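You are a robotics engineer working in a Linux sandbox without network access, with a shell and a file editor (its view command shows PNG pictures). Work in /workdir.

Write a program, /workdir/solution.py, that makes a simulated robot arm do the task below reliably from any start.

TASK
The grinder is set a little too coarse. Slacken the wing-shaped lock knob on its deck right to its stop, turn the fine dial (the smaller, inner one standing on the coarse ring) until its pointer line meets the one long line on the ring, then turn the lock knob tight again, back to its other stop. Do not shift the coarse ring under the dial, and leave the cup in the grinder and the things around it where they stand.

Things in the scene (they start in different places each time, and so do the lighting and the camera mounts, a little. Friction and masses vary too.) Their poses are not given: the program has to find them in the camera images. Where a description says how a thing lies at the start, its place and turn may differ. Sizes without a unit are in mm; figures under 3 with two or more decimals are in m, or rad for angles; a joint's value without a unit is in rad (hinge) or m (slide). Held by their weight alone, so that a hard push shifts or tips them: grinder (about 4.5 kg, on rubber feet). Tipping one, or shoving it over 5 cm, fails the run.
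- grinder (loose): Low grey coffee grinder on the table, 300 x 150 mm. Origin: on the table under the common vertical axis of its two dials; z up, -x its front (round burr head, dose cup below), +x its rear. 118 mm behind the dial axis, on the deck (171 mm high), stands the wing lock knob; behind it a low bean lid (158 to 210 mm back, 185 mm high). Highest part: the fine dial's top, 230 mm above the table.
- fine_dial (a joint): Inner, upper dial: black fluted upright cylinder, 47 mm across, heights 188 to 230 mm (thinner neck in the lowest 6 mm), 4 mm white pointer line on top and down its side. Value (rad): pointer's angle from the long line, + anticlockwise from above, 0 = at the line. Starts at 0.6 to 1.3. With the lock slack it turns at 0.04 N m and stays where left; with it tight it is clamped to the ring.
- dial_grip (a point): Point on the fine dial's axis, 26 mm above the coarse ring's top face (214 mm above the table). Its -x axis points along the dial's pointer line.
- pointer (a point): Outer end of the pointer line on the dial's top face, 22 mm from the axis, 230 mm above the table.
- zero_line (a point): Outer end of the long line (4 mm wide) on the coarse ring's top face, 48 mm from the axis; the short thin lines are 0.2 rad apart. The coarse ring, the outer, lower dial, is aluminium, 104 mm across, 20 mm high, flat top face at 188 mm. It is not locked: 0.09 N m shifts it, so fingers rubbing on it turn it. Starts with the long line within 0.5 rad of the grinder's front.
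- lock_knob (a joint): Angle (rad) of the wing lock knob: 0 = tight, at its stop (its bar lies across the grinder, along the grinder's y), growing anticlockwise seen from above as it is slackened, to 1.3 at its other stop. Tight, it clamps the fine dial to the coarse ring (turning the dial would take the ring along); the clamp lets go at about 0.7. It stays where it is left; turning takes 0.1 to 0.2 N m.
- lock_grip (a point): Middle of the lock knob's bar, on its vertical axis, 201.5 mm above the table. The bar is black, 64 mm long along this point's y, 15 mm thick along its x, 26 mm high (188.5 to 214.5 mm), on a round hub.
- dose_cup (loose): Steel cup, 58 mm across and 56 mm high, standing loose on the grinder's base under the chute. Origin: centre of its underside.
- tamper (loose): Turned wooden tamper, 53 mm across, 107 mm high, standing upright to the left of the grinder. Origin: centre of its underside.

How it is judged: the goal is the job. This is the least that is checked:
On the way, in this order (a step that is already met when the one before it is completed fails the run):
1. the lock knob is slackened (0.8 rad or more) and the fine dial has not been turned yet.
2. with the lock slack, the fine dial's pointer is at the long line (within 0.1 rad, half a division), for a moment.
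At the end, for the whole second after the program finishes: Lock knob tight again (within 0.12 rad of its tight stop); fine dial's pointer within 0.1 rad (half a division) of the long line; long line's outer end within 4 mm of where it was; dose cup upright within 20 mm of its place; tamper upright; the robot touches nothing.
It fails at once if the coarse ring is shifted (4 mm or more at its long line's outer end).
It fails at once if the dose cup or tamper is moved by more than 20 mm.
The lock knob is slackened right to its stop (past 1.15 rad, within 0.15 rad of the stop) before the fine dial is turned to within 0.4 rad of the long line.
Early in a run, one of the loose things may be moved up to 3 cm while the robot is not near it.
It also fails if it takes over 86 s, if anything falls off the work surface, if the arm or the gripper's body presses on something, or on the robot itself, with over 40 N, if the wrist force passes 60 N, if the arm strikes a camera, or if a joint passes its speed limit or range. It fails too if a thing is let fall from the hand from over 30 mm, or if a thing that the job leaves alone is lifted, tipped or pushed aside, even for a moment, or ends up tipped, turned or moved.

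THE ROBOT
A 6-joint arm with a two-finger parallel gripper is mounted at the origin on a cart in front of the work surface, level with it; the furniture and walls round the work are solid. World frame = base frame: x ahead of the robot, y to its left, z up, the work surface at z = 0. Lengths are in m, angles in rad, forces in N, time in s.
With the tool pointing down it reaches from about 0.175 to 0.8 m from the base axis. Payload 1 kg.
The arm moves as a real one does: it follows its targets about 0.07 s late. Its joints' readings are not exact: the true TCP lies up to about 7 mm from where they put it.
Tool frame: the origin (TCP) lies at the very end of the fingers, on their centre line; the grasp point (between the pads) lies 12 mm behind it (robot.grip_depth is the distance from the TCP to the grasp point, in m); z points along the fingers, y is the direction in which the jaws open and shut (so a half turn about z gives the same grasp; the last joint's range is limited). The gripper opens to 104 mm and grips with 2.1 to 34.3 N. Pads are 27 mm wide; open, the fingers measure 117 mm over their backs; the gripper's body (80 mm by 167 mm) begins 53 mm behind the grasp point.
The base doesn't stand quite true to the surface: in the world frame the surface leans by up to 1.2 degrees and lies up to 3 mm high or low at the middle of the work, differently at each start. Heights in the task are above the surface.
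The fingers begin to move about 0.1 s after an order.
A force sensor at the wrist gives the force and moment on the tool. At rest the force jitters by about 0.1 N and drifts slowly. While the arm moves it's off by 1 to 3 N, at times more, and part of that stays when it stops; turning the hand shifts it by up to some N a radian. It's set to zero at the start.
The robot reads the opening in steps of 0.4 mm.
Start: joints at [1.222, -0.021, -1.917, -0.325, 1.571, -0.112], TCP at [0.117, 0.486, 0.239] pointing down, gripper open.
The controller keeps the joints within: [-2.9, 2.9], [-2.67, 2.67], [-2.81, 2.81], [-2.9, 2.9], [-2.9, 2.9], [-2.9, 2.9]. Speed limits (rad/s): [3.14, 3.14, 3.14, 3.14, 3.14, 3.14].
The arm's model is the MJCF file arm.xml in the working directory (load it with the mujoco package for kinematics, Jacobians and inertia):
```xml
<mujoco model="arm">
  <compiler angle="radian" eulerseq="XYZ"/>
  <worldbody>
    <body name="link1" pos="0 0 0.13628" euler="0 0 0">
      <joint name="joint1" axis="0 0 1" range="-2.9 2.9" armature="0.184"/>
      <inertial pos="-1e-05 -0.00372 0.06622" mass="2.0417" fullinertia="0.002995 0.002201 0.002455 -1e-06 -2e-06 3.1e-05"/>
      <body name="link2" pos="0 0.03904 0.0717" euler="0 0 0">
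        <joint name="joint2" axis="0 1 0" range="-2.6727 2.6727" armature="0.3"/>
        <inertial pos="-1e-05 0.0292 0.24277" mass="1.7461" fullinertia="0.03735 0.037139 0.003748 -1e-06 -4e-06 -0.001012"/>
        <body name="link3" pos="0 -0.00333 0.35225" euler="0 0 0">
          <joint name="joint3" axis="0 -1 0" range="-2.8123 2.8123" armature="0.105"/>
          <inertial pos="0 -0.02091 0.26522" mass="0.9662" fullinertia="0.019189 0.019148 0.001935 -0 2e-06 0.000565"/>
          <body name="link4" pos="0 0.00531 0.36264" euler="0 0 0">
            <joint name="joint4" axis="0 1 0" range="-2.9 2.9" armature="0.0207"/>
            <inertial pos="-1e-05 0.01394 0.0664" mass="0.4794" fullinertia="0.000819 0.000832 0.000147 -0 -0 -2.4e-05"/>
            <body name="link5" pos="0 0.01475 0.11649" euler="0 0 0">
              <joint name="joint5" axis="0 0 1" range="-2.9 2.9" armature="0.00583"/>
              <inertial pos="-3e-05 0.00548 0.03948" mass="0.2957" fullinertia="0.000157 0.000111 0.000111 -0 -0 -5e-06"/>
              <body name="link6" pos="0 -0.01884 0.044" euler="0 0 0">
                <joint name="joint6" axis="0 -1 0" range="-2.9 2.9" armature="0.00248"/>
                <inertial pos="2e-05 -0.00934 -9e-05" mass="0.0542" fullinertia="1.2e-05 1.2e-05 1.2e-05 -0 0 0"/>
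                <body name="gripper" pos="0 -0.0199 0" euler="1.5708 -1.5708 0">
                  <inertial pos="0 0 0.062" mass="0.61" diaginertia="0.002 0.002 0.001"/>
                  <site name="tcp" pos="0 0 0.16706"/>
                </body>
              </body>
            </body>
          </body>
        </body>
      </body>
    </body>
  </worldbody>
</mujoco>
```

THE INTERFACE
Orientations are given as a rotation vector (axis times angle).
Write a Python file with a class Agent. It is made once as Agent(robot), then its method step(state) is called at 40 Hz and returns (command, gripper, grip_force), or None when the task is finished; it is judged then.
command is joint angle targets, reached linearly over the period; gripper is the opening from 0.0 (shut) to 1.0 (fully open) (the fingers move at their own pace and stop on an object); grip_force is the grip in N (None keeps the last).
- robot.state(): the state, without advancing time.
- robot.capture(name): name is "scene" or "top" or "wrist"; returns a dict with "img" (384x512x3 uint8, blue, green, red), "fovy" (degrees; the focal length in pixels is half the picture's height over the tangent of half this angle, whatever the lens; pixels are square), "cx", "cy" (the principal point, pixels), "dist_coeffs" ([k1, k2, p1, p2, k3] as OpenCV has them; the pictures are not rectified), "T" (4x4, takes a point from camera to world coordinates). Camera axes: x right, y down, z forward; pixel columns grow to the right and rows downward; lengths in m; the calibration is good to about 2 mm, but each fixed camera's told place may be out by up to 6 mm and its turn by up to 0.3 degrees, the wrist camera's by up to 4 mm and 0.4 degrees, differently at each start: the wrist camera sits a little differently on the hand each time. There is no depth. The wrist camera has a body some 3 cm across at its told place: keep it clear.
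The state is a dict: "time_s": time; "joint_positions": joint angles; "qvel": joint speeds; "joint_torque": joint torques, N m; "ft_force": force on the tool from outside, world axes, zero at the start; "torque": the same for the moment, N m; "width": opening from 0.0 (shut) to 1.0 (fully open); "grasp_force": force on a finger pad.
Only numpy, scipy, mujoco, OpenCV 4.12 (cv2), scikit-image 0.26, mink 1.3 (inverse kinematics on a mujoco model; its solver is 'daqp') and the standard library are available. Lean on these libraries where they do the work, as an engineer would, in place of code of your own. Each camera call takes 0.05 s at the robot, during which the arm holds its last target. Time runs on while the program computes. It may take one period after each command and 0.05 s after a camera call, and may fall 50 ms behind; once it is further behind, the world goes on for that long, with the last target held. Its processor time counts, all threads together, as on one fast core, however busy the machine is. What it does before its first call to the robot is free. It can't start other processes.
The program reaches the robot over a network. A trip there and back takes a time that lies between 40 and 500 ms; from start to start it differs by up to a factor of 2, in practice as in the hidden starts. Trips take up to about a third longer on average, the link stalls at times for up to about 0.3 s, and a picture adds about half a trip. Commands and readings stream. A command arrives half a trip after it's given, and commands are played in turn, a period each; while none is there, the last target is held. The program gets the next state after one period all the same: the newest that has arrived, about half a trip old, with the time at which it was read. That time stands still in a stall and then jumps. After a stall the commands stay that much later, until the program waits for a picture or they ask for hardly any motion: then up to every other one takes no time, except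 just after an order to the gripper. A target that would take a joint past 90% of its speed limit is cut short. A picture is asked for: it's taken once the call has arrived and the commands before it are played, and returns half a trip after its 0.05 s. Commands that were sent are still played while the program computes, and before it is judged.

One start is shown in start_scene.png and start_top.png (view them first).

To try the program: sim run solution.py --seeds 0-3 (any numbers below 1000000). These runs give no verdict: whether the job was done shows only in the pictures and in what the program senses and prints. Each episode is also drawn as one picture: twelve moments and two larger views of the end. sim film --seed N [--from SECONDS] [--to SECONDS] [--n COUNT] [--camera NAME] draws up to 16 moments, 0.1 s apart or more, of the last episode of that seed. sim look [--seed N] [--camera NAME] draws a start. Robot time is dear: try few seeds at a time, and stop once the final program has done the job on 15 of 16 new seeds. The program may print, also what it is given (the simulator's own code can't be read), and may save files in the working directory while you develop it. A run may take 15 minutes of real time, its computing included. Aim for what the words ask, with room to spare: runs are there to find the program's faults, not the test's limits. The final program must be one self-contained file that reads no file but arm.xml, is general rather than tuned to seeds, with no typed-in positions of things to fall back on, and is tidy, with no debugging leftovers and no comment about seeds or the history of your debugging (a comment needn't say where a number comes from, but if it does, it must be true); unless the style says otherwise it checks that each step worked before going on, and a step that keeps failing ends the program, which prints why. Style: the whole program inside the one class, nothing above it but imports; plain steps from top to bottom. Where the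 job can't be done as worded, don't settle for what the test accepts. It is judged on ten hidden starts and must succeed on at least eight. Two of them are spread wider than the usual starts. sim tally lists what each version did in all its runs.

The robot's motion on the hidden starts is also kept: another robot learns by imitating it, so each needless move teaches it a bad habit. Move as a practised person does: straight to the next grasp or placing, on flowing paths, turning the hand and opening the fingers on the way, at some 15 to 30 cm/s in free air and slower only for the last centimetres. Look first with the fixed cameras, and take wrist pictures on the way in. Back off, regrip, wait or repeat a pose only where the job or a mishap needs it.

```bash
cd /workdir; ls -la; cat arm.xml | head -5; sim --help; nproc
```

View /workdir/start_scene.png

View /workdir/start_top.png

```text
total 560
drwxr-xr-x  3 agent agent   4096 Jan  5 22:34 .
drwxr-xr-x 23 root  root    4096 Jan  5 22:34 ..
-rw-r--r--  1 agent agent   2084 Jan  1  1970 arm.xml
drwxr-xr-x  2 agent agent   4096 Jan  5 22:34 pics
-rw-r--r--  1 agent agent 281313 Jan  1  1970 start_scene.png
-rw-r--r--  1 agent agent 273249 Jan  1  1970 start_top.png
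<mujoco model="arm">
  <compiler angle="radian" eulerseq="XYZ"/>
  <worldbody>
    <body name="link1" pos="0 0 0.13628" euler="0 0 0">
      <joint name="joint1" axis="0 0 1" range="-2.9 2.9" armature="0.184"/>
usage: sim [-h] {run,look,film,tally} ...

positional arguments:
  {run,look,film,tally}

options:
  -h, --help            show this help message and exit
4
```

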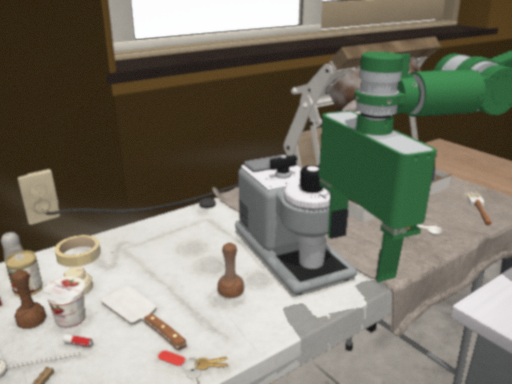

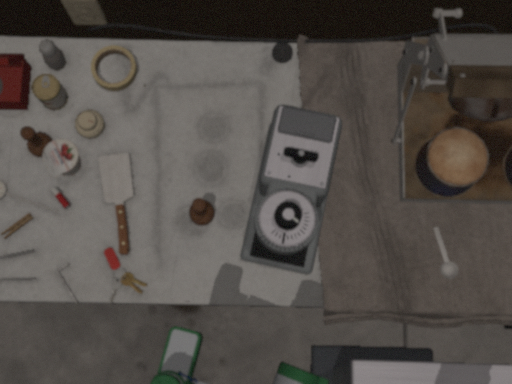

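```bash
cd /workdir; for c in run look film tally; do sim $c --help; done; ls pics; sim look --seed 1 --camera wrist; sim look --seed 1 --camera top; ls pics
```

```text
usage: sim run [-h] [--seeds SEEDS] [--film] program

positional arguments:
  program

options:
  -h, --help     show this help message and exit
  --seeds SEEDS
  --film
usage: sim look [-h] [--seed SEED] [--camera CAMERA]

options:
  -h, --help       show this help message and exit
  --seed SEED
  --camera CAMERA
usage: sim film [-h] [--seed SEED] [--from START] [--to STOP] [--n N]
                [--camera CAMERA]

options:
  -h, --help       show this help message and exit
  --seed SEED
  --from START
  --to STOP
  --n N
  --camera CAMERA
usage: sim tally [-h] [program]

positional arguments:
  program

options:
  -h, --help  show this help message and exit
picture: /workdir/pics/look_1.png
picture: /workdir/pics/look_2.png
look_1.png
look_2.png
```

View /workdir/pics/look_1.png

View /workdir/pics/look_2.png

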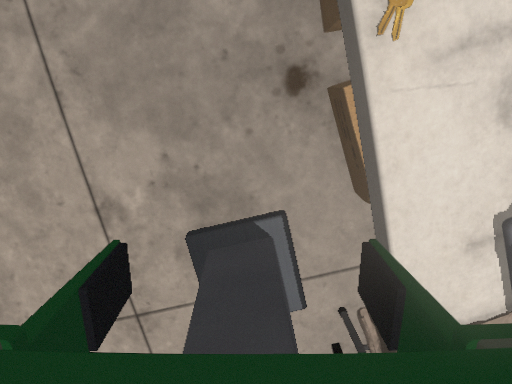

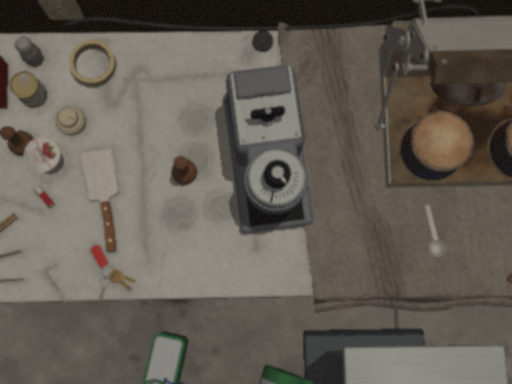

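```bash
cd /workdir; mkdir -p d; cat > probe.py <<'E'
import numpy as np, pickle, time
class Agent:
    def __init__(s, robot):
        s.r=robot
        st=robot.state(); print(st)
        c={}
        for n in ("top","scene","wrist"):
            c[n]=robot.capture(n); print(n, robot.state()["time_s"])
        c["state"]=st
        np.set_printoptions(precision=4,suppress=True)
        for n in ("top","scene","wrist"): print(n,{k:v for k,v in c[n].items() if k!="img"})
        print([a for a in dir(robot) if not a.startswith('_')], robot.grip_depth)
        tag=int(abs(c["top"]["T"][0,3])*1e6)
        print("tag",tag)
        pickle.dump(c,open(f"d/p_{tag}.pkl","wb"))
    def step(s,st): return None
E
sim run probe.py --seeds 0-7; ls d
```

```text
seed 0: ran (1.77 s)
  peaks (forces smoothed over 0.04 s; joint_speed as a share of its limit): {'wrist_N': 0.01, 'joint_speed': 0.0}
  printed:
    {'time_s': 0.0, 'joint_positions': array([ 1.22428181, -0.02056899, -1.91654221, -0.32008774,  1.57239251,
           -0.11185525]), 'qvel': array([ 0.00059458, -0.00051997, -0.00110716, -0.00015793, -0.00039216,
            0.00012563]), 'joint_torque': array([-1.17483159e-02, -1.05705614e+01,  1.01454995e+01, -1.85408615e+00,
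           -5.75017374e-03,  3.23204670e-03]), 'ft_force': array([0., 0., 0.]), 'torque': array([-7.59758902e-05, -1.06900505e-03,  6.46652271e-04]), 'grasp_force': 0.0, 'width': 0.9989589358010411}
    top 0.1083
    scene 0.2667
    wrist 0.4417
    top {'fovy': 30.660757151274712, 'cx': 248.3622061389213, 'cy': 194.18059136756082, 'dist_coeffs': array([0.0664, 0.    , 0.    , 0.    , 0.    ]), 'T': array([[ 0.0026, -0.9813,  0.1927,  0.2139],
           [-1.    , -0.0009,  0.009 ,  0.3565],
           [-0.0087, -0.1927, -0.9812,  1.4445],
           [ 0.    ,  0.    ,  0.    ,  1.    ]])}
    scene {'fovy': 42.47204170334424, 'cx': 260.2668933521689, 'cy': 201.871981581368, 'dist_coeffs': array([-0.057,  0.   ,  0.   ,  0.   ,  0.   ]), 'T': array([[-0.6237, -0.3134,  0.7161, -0.252 ],
           [-0.781 ,  0.2894, -0.5535,  0.8666],
           [-0.0338, -0.9044, -0.4253,  0.5577],
           [ 0.    ,  0.    ,  0.    ,  1.    ]])}
    wrist {'fovy': 56.203872024729705, 'cx': 252.05820742946324, 'cy': 195.6250430183928, 'dist_coeffs': array([-0.0628,  0.    ,  0.    ,  0.    ,  0.    ]), 'T': array([[ 0.9727, -0.2221, -0.0669,  0.1329],
           [-0.232 , -0.9342, -0.2712,  0.5583],
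           [-0.0023,  0.2793, -0.9602,  0.3842],
           [ 0.    ,  0.    ,  0.    ,  1.    ]])}
    ['PlanningError', 'capture', 'grip_depth', 'state'] 0.0115
    tag 213915
seed 1: ran (1.89 s)
  peaks (forces smoothed over 0.04 s; joint_speed as a share of its limit): {'wrist_N': 0.01, 'joint_speed': 0.0}
  printed:
    {'time_s': 0.0, 'joint_positions': array([ 1.22437504, -0.01916258, -1.91655089, -0.32007061,  1.57256376,
           -0.11178123]), 'qvel': array([-4.54900498e-04,  2.92781943e-04, -3.72314636e-04, -9.09953346e-05,
           -6.01447002e-04,  5.56902342e-04]), 'joint_torque': array([-1.87043675e-01, -8.37601805e+00,  1.01990468e+01, -1.86518789e+00,
           -2.23333078e-02,  7.36996080e-03]), 'ft_force': array([0., 0., 0.]), 'torque': array([0.01239038, 0.00825977, 0.00466883]), 'grasp_force': 0.0, 'width': 0.9989589358010411}
    top 0.1417
    scene 0.3417
    wrist 0.5417
    top {'fovy': 30.660757151274712, 'cx': 248.3622061389213, 'cy': 194.18059136756082, 'dist_coeffs': array([0.0664, 0.    , 0.    , 0.    , 0.    ]), 'T': array([[-0.019 , -0.9881,  0.1525,  0.237 ],
           [-0.9998,  0.018 , -0.0078,  0.3635],
           [ 0.005 , -0.1527, -0.9883,  1.4408],
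           [ 0.    ,  0.    ,  0.    ,  1.    ]])}
    scene {'fovy': 42.47204170334424, 'cx': 260.2668933521689, 'cy': 201.871981581368, 'dist_coeffs': array([-0.057,  0.   ,  0.   ,  0.   ,  0.   ]), 'T': array([[-0.5923, -0.3511,  0.7252, -0.2268],
           [-0.8057,  0.2517, -0.5362,  0.8918],
           [ 0.0057, -0.9019, -0.432 ,  0.5624],
           [ 0.    ,  0.    ,  0.    ,  1.    ]])}
    wrist {'fovy': 56.203872024729705, 'cx': 252.05820742946324, 'cy': 195.6250430183928, 'dist_coeffs': array([-0.0628,  0.    ,  0.    ,  0.    ,  0.    ]), 'T': array([[ 0.9727, -0.2219, -0.0675,  0.133 ],
           [-0.232 , -0.9338, -0.2724,  0.5586],
           [-0.0026,  0.2807, -0.9598,  0.3834],
           [ 0.    ,  0.    ,  0.    ,  1.    ]])}
    ['PlanningError', 'capture', 'grip_depth', 'state'] 0.0115
    tag 237021
seed 2: ran (1.91 s)
  peaks (forces smoothed over 0.04 s; joint_speed as a share of its limit): {'wrist_N': 0.01, 'joint_speed': 0.0}
  printed:
    {'time_s': 0.0, 'joint_positions': array([ 1.22192612, -0.01916451, -1.91654601, -0.32008336,  1.57237842,
           -0.11184605]), 'qvel': array([-0.00023092, -0.00037633,  0.00132713,  0.00106136,  0.00071094,
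           -0.00070703]), 'joint_torque': array([ 1.97286529e-02, -8.56221528e+00,  1.01290281e+01, -1.85521798e+00,
           -3.37605159e-03, -5.84892302e-03]), 'ft_force': array([0., 0., 0.]), 'torque': array([-0.00019021,  0.00180005,  0.00135741]), 'grasp_force': 0.0, 'width': 0.9989589358010411}
    top 0.225
    scene 0.4
    wrist 0.5667
    top {'fovy': 30.660757151274712, 'cx': 248.3622061389213, 'cy': 194.18059136756082, 'dist_coeffs': array([0.0664, 0.    , 0.    , 0.    , 0.    ]), 'T': array([[-0.0289, -0.981 ,  0.1917,  0.1943],
           [-0.9993,  0.0326,  0.0163,  0.3341],
           [-0.0222, -0.1911, -0.9813,  1.4643],
           [ 0.    ,  0.    ,  0.    ,  1.    ]])}
    scene {'fovy': 42.47204170334424, 'cx': 260.2668933521689, 'cy': 201.871981581368, 'dist_coeffs': array([-0.057,  0.   ,  0.   ,  0.   ,  0.   ]), 'T': array([[-0.6023, -0.3378,  0.7233, -0.2588],
           [-0.7982,  0.2682, -0.5395,  0.8647],
           [-0.0118, -0.9022, -0.4311,  0.5617],
           [ 0.    ,  0.    ,  0.    ,  1.    ]])}
    wrist {'fovy': 56.203872024729705, 'cx': 252.05820742946324, 'cy': 195.6250430183928, 'dist_coeffs': array([-0.0628,  0.    ,  0.    ,  0.    ,  0.    ]), 'T': array([[ 0.9722, -0.2242, -0.068 ,  0.1343],
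           [-0.2343, -0.9333, -0.2723,  0.5582],
           [-0.0024,  0.2807, -0.9598,  0.3834],
           [ 0.    ,  0.    ,  0.    ,  1.    ]])}
    ['PlanningError', 'capture', 'grip_depth', 'state'] 0.0115
    tag 194306
seed 3: ran (1.79 s)
  peaks (forces smoothed over 0.04 s; joint_speed as a share of its limit): {'wrist_N': 0.01, 'joint_speed': 0.0}
  printed:
    {'time_s': 0.0, 'joint_positions': array([ 1.22002502, -0.01917391, -1.91655355, -0.32008061,  1.5690094 ,
           -0.11196086]), 'qvel': array([-0.00038722,  0.00034217,  0.00070797,  0.00014263, -0.00022743,
           -0.00060432]), 'joint_torque': array([ 2.15023603e-01, -8.54610411e+00,  1.01325867e+01, -1.84790060e+00,
            3.90075948e-02, -9.61441130e-04]), 'ft_force': array([0., 0., 0.]), 'torque': array([-0.00975426,  0.00152778,  0.00743591]), 'grasp_force': 0.0, 'width': 0.9989589358010411}
    top 0.125
    scene 0.3
    wrist 0.4583
    top {'fovy': 30.660757151274712, 'cx': 248.3622061389213, 'cy': 194.18059136756082, 'dist_coeffs': array([0.0664, 0.    , 0.    , 0.    , 0.    ]), 'T': array([[-0.0122, -0.9807,  0.1954,  0.1858],
           [-0.9999,  0.0141,  0.0084,  0.3456],
           [-0.0109, -0.1953, -0.9807,  1.4534],
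           [ 0.    ,  0.    ,  0.    ,  1.    ]])}
    scene {'fovy': 42.47204170334424, 'cx': 260.2668933521689, 'cy': 201.871981581368, 'dist_coeffs': array([-0.057,  0.   ,  0.   ,  0.   ,  0.   ]), 'T': array([[-0.5858, -0.3333,  0.7388, -0.2583],
           [-0.8105,  0.2341, -0.537 ,  0.881 ],
           [ 0.006 , -0.9133, -0.4073,  0.5485],
           [ 0.    ,  0.    ,  0.    ,  1.    ]])}
    wrist {'fovy': 56.203872024729705, 'cx': 252.05820742946324, 'cy': 195.6250430183928, 'dist_coeffs': array([-0.0628,  0.    ,  0.    ,  0.    ,  0.    ]), 'T': array([[ 0.9718, -0.2267, -0.0655,  0.1356],
           [-0.236 , -0.9325, -0.2733,  0.5579],
           [ 0.0009,  0.281 , -0.9597,  0.3834],
           [ 0.    ,  0.    ,  0.    ,  1.    ]])}
    ['PlanningError', 'capture', 'grip_depth', 'state'] 0.0115
    tag 185780
seed 4: ran (1.87 s)
  peaks (forces smoothed over 0.04 s; joint_speed as a share of its limit): {'wrist_N': 0.27, 'joint_speed': 0.0}
  printed:
    {'time_s': 0.0, 'joint_positions': array([ 1.22434423, -0.019164  , -1.92031568, -0.3200829 ,  1.57247785,
           -0.1118429 ]), 'qvel': array([-9.17514533e-05, -1.10721211e-03,  3.12381019e-03, -9.35603541e-03,
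           -8.84883235e-04, -3.27449630e-04]), 'joint_torque': array([-1.26996488e-01, -8.35605393e+00,  9.15017599e+00, -1.81687385e+00,
           -2.43912547e-02, -4.57311587e-03]), 'ft_force': array([0., 0., 0.]), 'torque': array([ 0.00173033, -0.00323629,  0.01514425]), 'grasp_force': 0.0, 'width': 0.9989589358010411}
    top 0.1583
    scene 0.35
    wrist 0.525
    top {'fovy': 30.660757151274712, 'cx': 248.3622061389213, 'cy': 194.18059136756082, 'dist_coeffs': array([0.0664, 0.    , 0.    , 0.    , 0.    ]), 'T': array([[-0.0324, -0.9826,  0.1831,  0.2323],
           [-0.9995,  0.0306, -0.0127,  0.3652],
           [ 0.0069, -0.1835, -0.983 ,  1.4394],
           [ 0.    ,  0.    ,  0.    ,  1.    ]])}
    scene {'fovy': 42.47204170334424, 'cx': 260.2668933521689, 'cy': 201.871981581368, 'dist_coeffs': array([-0.057,  0.   ,  0.   ,  0.   ,  0.   ]), 'T': array([[-0.6062, -0.3617,  0.7084, -0.234 ],
           [-0.7952,  0.2564, -0.5495,  0.897 ],
           [ 0.0171, -0.8964, -0.443 ,  0.5826],
           [ 0.    ,  0.    ,  0.    ,  1.    ]])}
    wrist {'fovy': 56.203872024729705, 'cx': 252.05820742946324, 'cy': 195.6250430183928, 'dist_coeffs': array([-0.0628,  0.    ,  0.    ,  0.    ,  0.    ]), 'T': array([[ 0.9727, -0.2216, -0.0686,  0.1328],
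           [-0.2319, -0.9328, -0.2757,  0.5579],
           [-0.0029,  0.2841, -0.9588,  0.3813],
           [ 0.    ,  0.    ,  0.    ,  1.    ]])}
    ['PlanningError', 'capture', 'grip_depth', 'state'] 0.0115
    tag 232253
seed 5: ran (2.02 s)
  peaks (forces smoothed over 0.04 s; joint_speed as a share of its limit): {'wrist_N': 0.01, 'joint_speed': 0.0}
  printed:
    {'time_s': 0.0, 'joint_positions': array([ 1.22429237, -0.01917101, -1.91654963, -0.32009799,  1.57240468,
           -0.11184956]), 'qvel': array([ 0.00041973,  0.0009556 , -0.00035813, -0.00049067,  0.00062379,
           -0.00014562]), 'joint_torque': array([-1.85111899e-02, -8.60028708e+00,  1.01126758e+01, -1.84688790e+00,
           -1.57115621e-02,  3.75702797e-03]), 'ft_force': array([0., 0., 0.]), 'torque': array([-0.01457469, -0.00512608, -0.00124342]), 'grasp_force': 0.0, 'width': 0.9989589358010411}
    top 0.1167
    scene 0.4917
    wrist 0.675
    top {'fovy': 30.660757151274712, 'cx': 248.3622061389213, 'cy': 194.18059136756082, 'dist_coeffs': array([0.0664, 0.    , 0.    , 0.    , 0.    ]), 'T': array([[-0.0379, -0.9791,  0.1996,  0.1903],
           [-0.9991,  0.0412,  0.0125,  0.3352],
           [-0.0204, -0.199 , -0.9798,  1.4629],
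           [ 0.    ,  0.    ,  0.    ,  1.    ]])}
    scene {'fovy': 42.47204170334424, 'cx': 260.2668933521689, 'cy': 201.871981581368, 'dist_coeffs': array([-0.057,  0.   ,  0.   ,  0.   ,  0.   ]), 'T': array([[-0.5953, -0.3071,  0.7425, -0.2451],
           [-0.8031,  0.2555, -0.5382,  0.8909],
           [-0.0245, -0.9167, -0.3987,  0.559 ],
           [ 0.    ,  0.    ,  0.    ,  1.    ]])}
    wrist {'fovy': 56.203872024729705, 'cx': 252.05820742946324, 'cy': 195.6250430183928, 'dist_coeffs': array([-0.0628,  0.    ,  0.    ,  0.    ,  0.    ]), 'T': array([[ 0.9727, -0.222 , -0.0674,  0.133 ],
           [-0.232 , -0.9338, -0.2725,  0.5585],
           [-0.0025,  0.2807, -0.9598,  0.3834],
           [ 0.    ,  0.    ,  0.    ,  1.    ]])}
    ['PlanningError', 'capture', 'grip_depth', 'state'] 0.0115
    tag 190346
seed 6: ran (1.84 s)
  peaks (forces smoothed over 0.04 s; joint_speed as a share of its limit): {'wrist_N': 0.28, 'joint_speed': 0.0}
  printed:
    {'time_s': 0.0, 'joint_positions': array([ 1.22438148, -0.01916992, -1.92031345, -0.32006736,  1.57245558,
           -0.11183077]), 'qvel': array([-0.0004946 , -0.00060608,  0.00346834, -0.00940086,  0.00073713,
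           -0.00022106]), 'joint_torque': array([-1.88966684e-01, -8.40962950e+00,  9.13316543e+00, -1.81783575e+00,
           -1.00610356e-02,  3.46260901e-03]), 'ft_force': array([0., 0., 0.]), 'torque': array([ 0.00180269, -0.00975362,  0.00672548]), 'grasp_force': 0.0, 'width': 0.9989589358010411}
    top 0.1333
    scene 0.3167
    wrist 0.5
    top {'fovy': 30.660757151274712, 'cx': 248.3622061389213, 'cy': 194.18059136756082, 'dist_coeffs': array([0.0664, 0.    , 0.    , 0.    , 0.    ]), 'T': array([[ 0.0235, -0.9851,  0.1704,  0.2185],
           [-0.9997, -0.0224,  0.0083,  0.3365],
           [-0.0044, -0.1706, -0.9853,  1.4705],
           [ 0.    ,  0.    ,  0.    ,  1.    ]])}
    scene {'fovy': 42.47204170334424, 'cx': 260.2668933521689, 'cy': 201.871981581368, 'dist_coeffs': array([-0.057,  0.   ,  0.   ,  0.   ,  0.   ]), 'T': array([[-0.615 , -0.3313,  0.7155, -0.2261],
           [-0.7884,  0.2751, -0.5503,  0.8986],
           [-0.0145, -0.9025, -0.4304,  0.5885],
           [ 0.    ,  0.    ,  0.    ,  1.    ]])}
    wrist {'fovy': 56.203872024729705, 'cx': 252.05820742946324, 'cy': 195.6250430183928, 'dist_coeffs': array([-0.0628,  0.    ,  0.    ,  0.    ,  0.    ]), 'T': array([[ 0.9727, -0.2215, -0.0686,  0.1327],
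           [-0.2319, -0.9329, -0.2757,  0.5579],
           [-0.0029,  0.2841, -0.9588,  0.3813],
           [ 0.    ,  0.    ,  0.    ,  1.    ]])}
    ['PlanningError', 'capture', 'grip_depth', 'state'] 0.0115
    tag 218502
seed 7: ran (1.99 s)
  peaks (forces smoothed over 0.04 s; joint_speed as a share of its limit): {'wrist_N': 0.28, 'joint_speed': 0.0}
  printed:
    {'time_s': 0.0, 'joint_positions': array([ 1.22008638, -0.01916441, -1.9203099 , -0.32014243,  1.57119733,
           -0.11179952]), 'qvel': array([-0.00030999, -0.00124632,  0.00358642, -0.00880886,  0.00079874,
           -0.00092724]), 'joint_torque': array([ 7.83425567e-02, -8.56878344e+00,  9.06864317e+00, -1.79592134e+00,
           -2.32869120e-03, -1.12481635e-02]), 'ft_force': array([0., 0., 0.]), 'torque': array([ 0.0114939 , -0.00400629, -0.01061236]), 'grasp_force': 0.0, 'width': 0.9989589358010411}
    top 0.175
    scene 0.4083
    wrist 0.6333
    top {'fovy': 30.660757151274712, 'cx': 248.3622061389213, 'cy': 194.18059136756082, 'dist_coeffs': array([0.0664, 0.    , 0.    , 0.    , 0.    ]), 'T': array([[-0.0157, -0.9824,  0.1859,  0.2011],
           [-0.9998,  0.0138, -0.0112,  0.3476],
           [ 0.0084, -0.1861, -0.9825,  1.433 ],
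           [ 0.    ,  0.    ,  0.    ,  1.    ]])}
    scene {'fovy': 42.47204170334424, 'cx': 260.2668933521689, 'cy': 201.871981581368, 'dist_coeffs': array([-0.057,  0.   ,  0.   ,  0.   ,  0.   ]), 'T': array([[-0.5988, -0.2926,  0.7455, -0.2712],
           [-0.8003,  0.2544, -0.5429,  0.8705],
           [-0.0308, -0.9218, -0.3865,  0.5491],
           [ 0.    ,  0.    ,  0.    ,  1.    ]])}
    wrist {'fovy': 56.203872024729705, 'cx': 252.05820742946324, 'cy': 195.6250430183928, 'dist_coeffs': array([-0.0628,  0.    ,  0.    ,  0.    ,  0.    ]), 'T': array([[ 0.9717, -0.2259, -0.0687,  0.1352],
           [-0.2361, -0.9317, -0.2759,  0.5573],
           [-0.0017,  0.2843, -0.9587,  0.3813],
           [ 0.    ,  0.    ,  0.    ,  1.    ]])}
    ['PlanningError', 'capture', 'grip_depth', 'state'] 0.0115
    tag 201076
8 run
p_185780.pkl
p_190346.pkl
p_194306.pkl
p_201076.pkl
p_213915.pkl
p_218502.pkl
p_232253.pkl
p_237021.pkl
```

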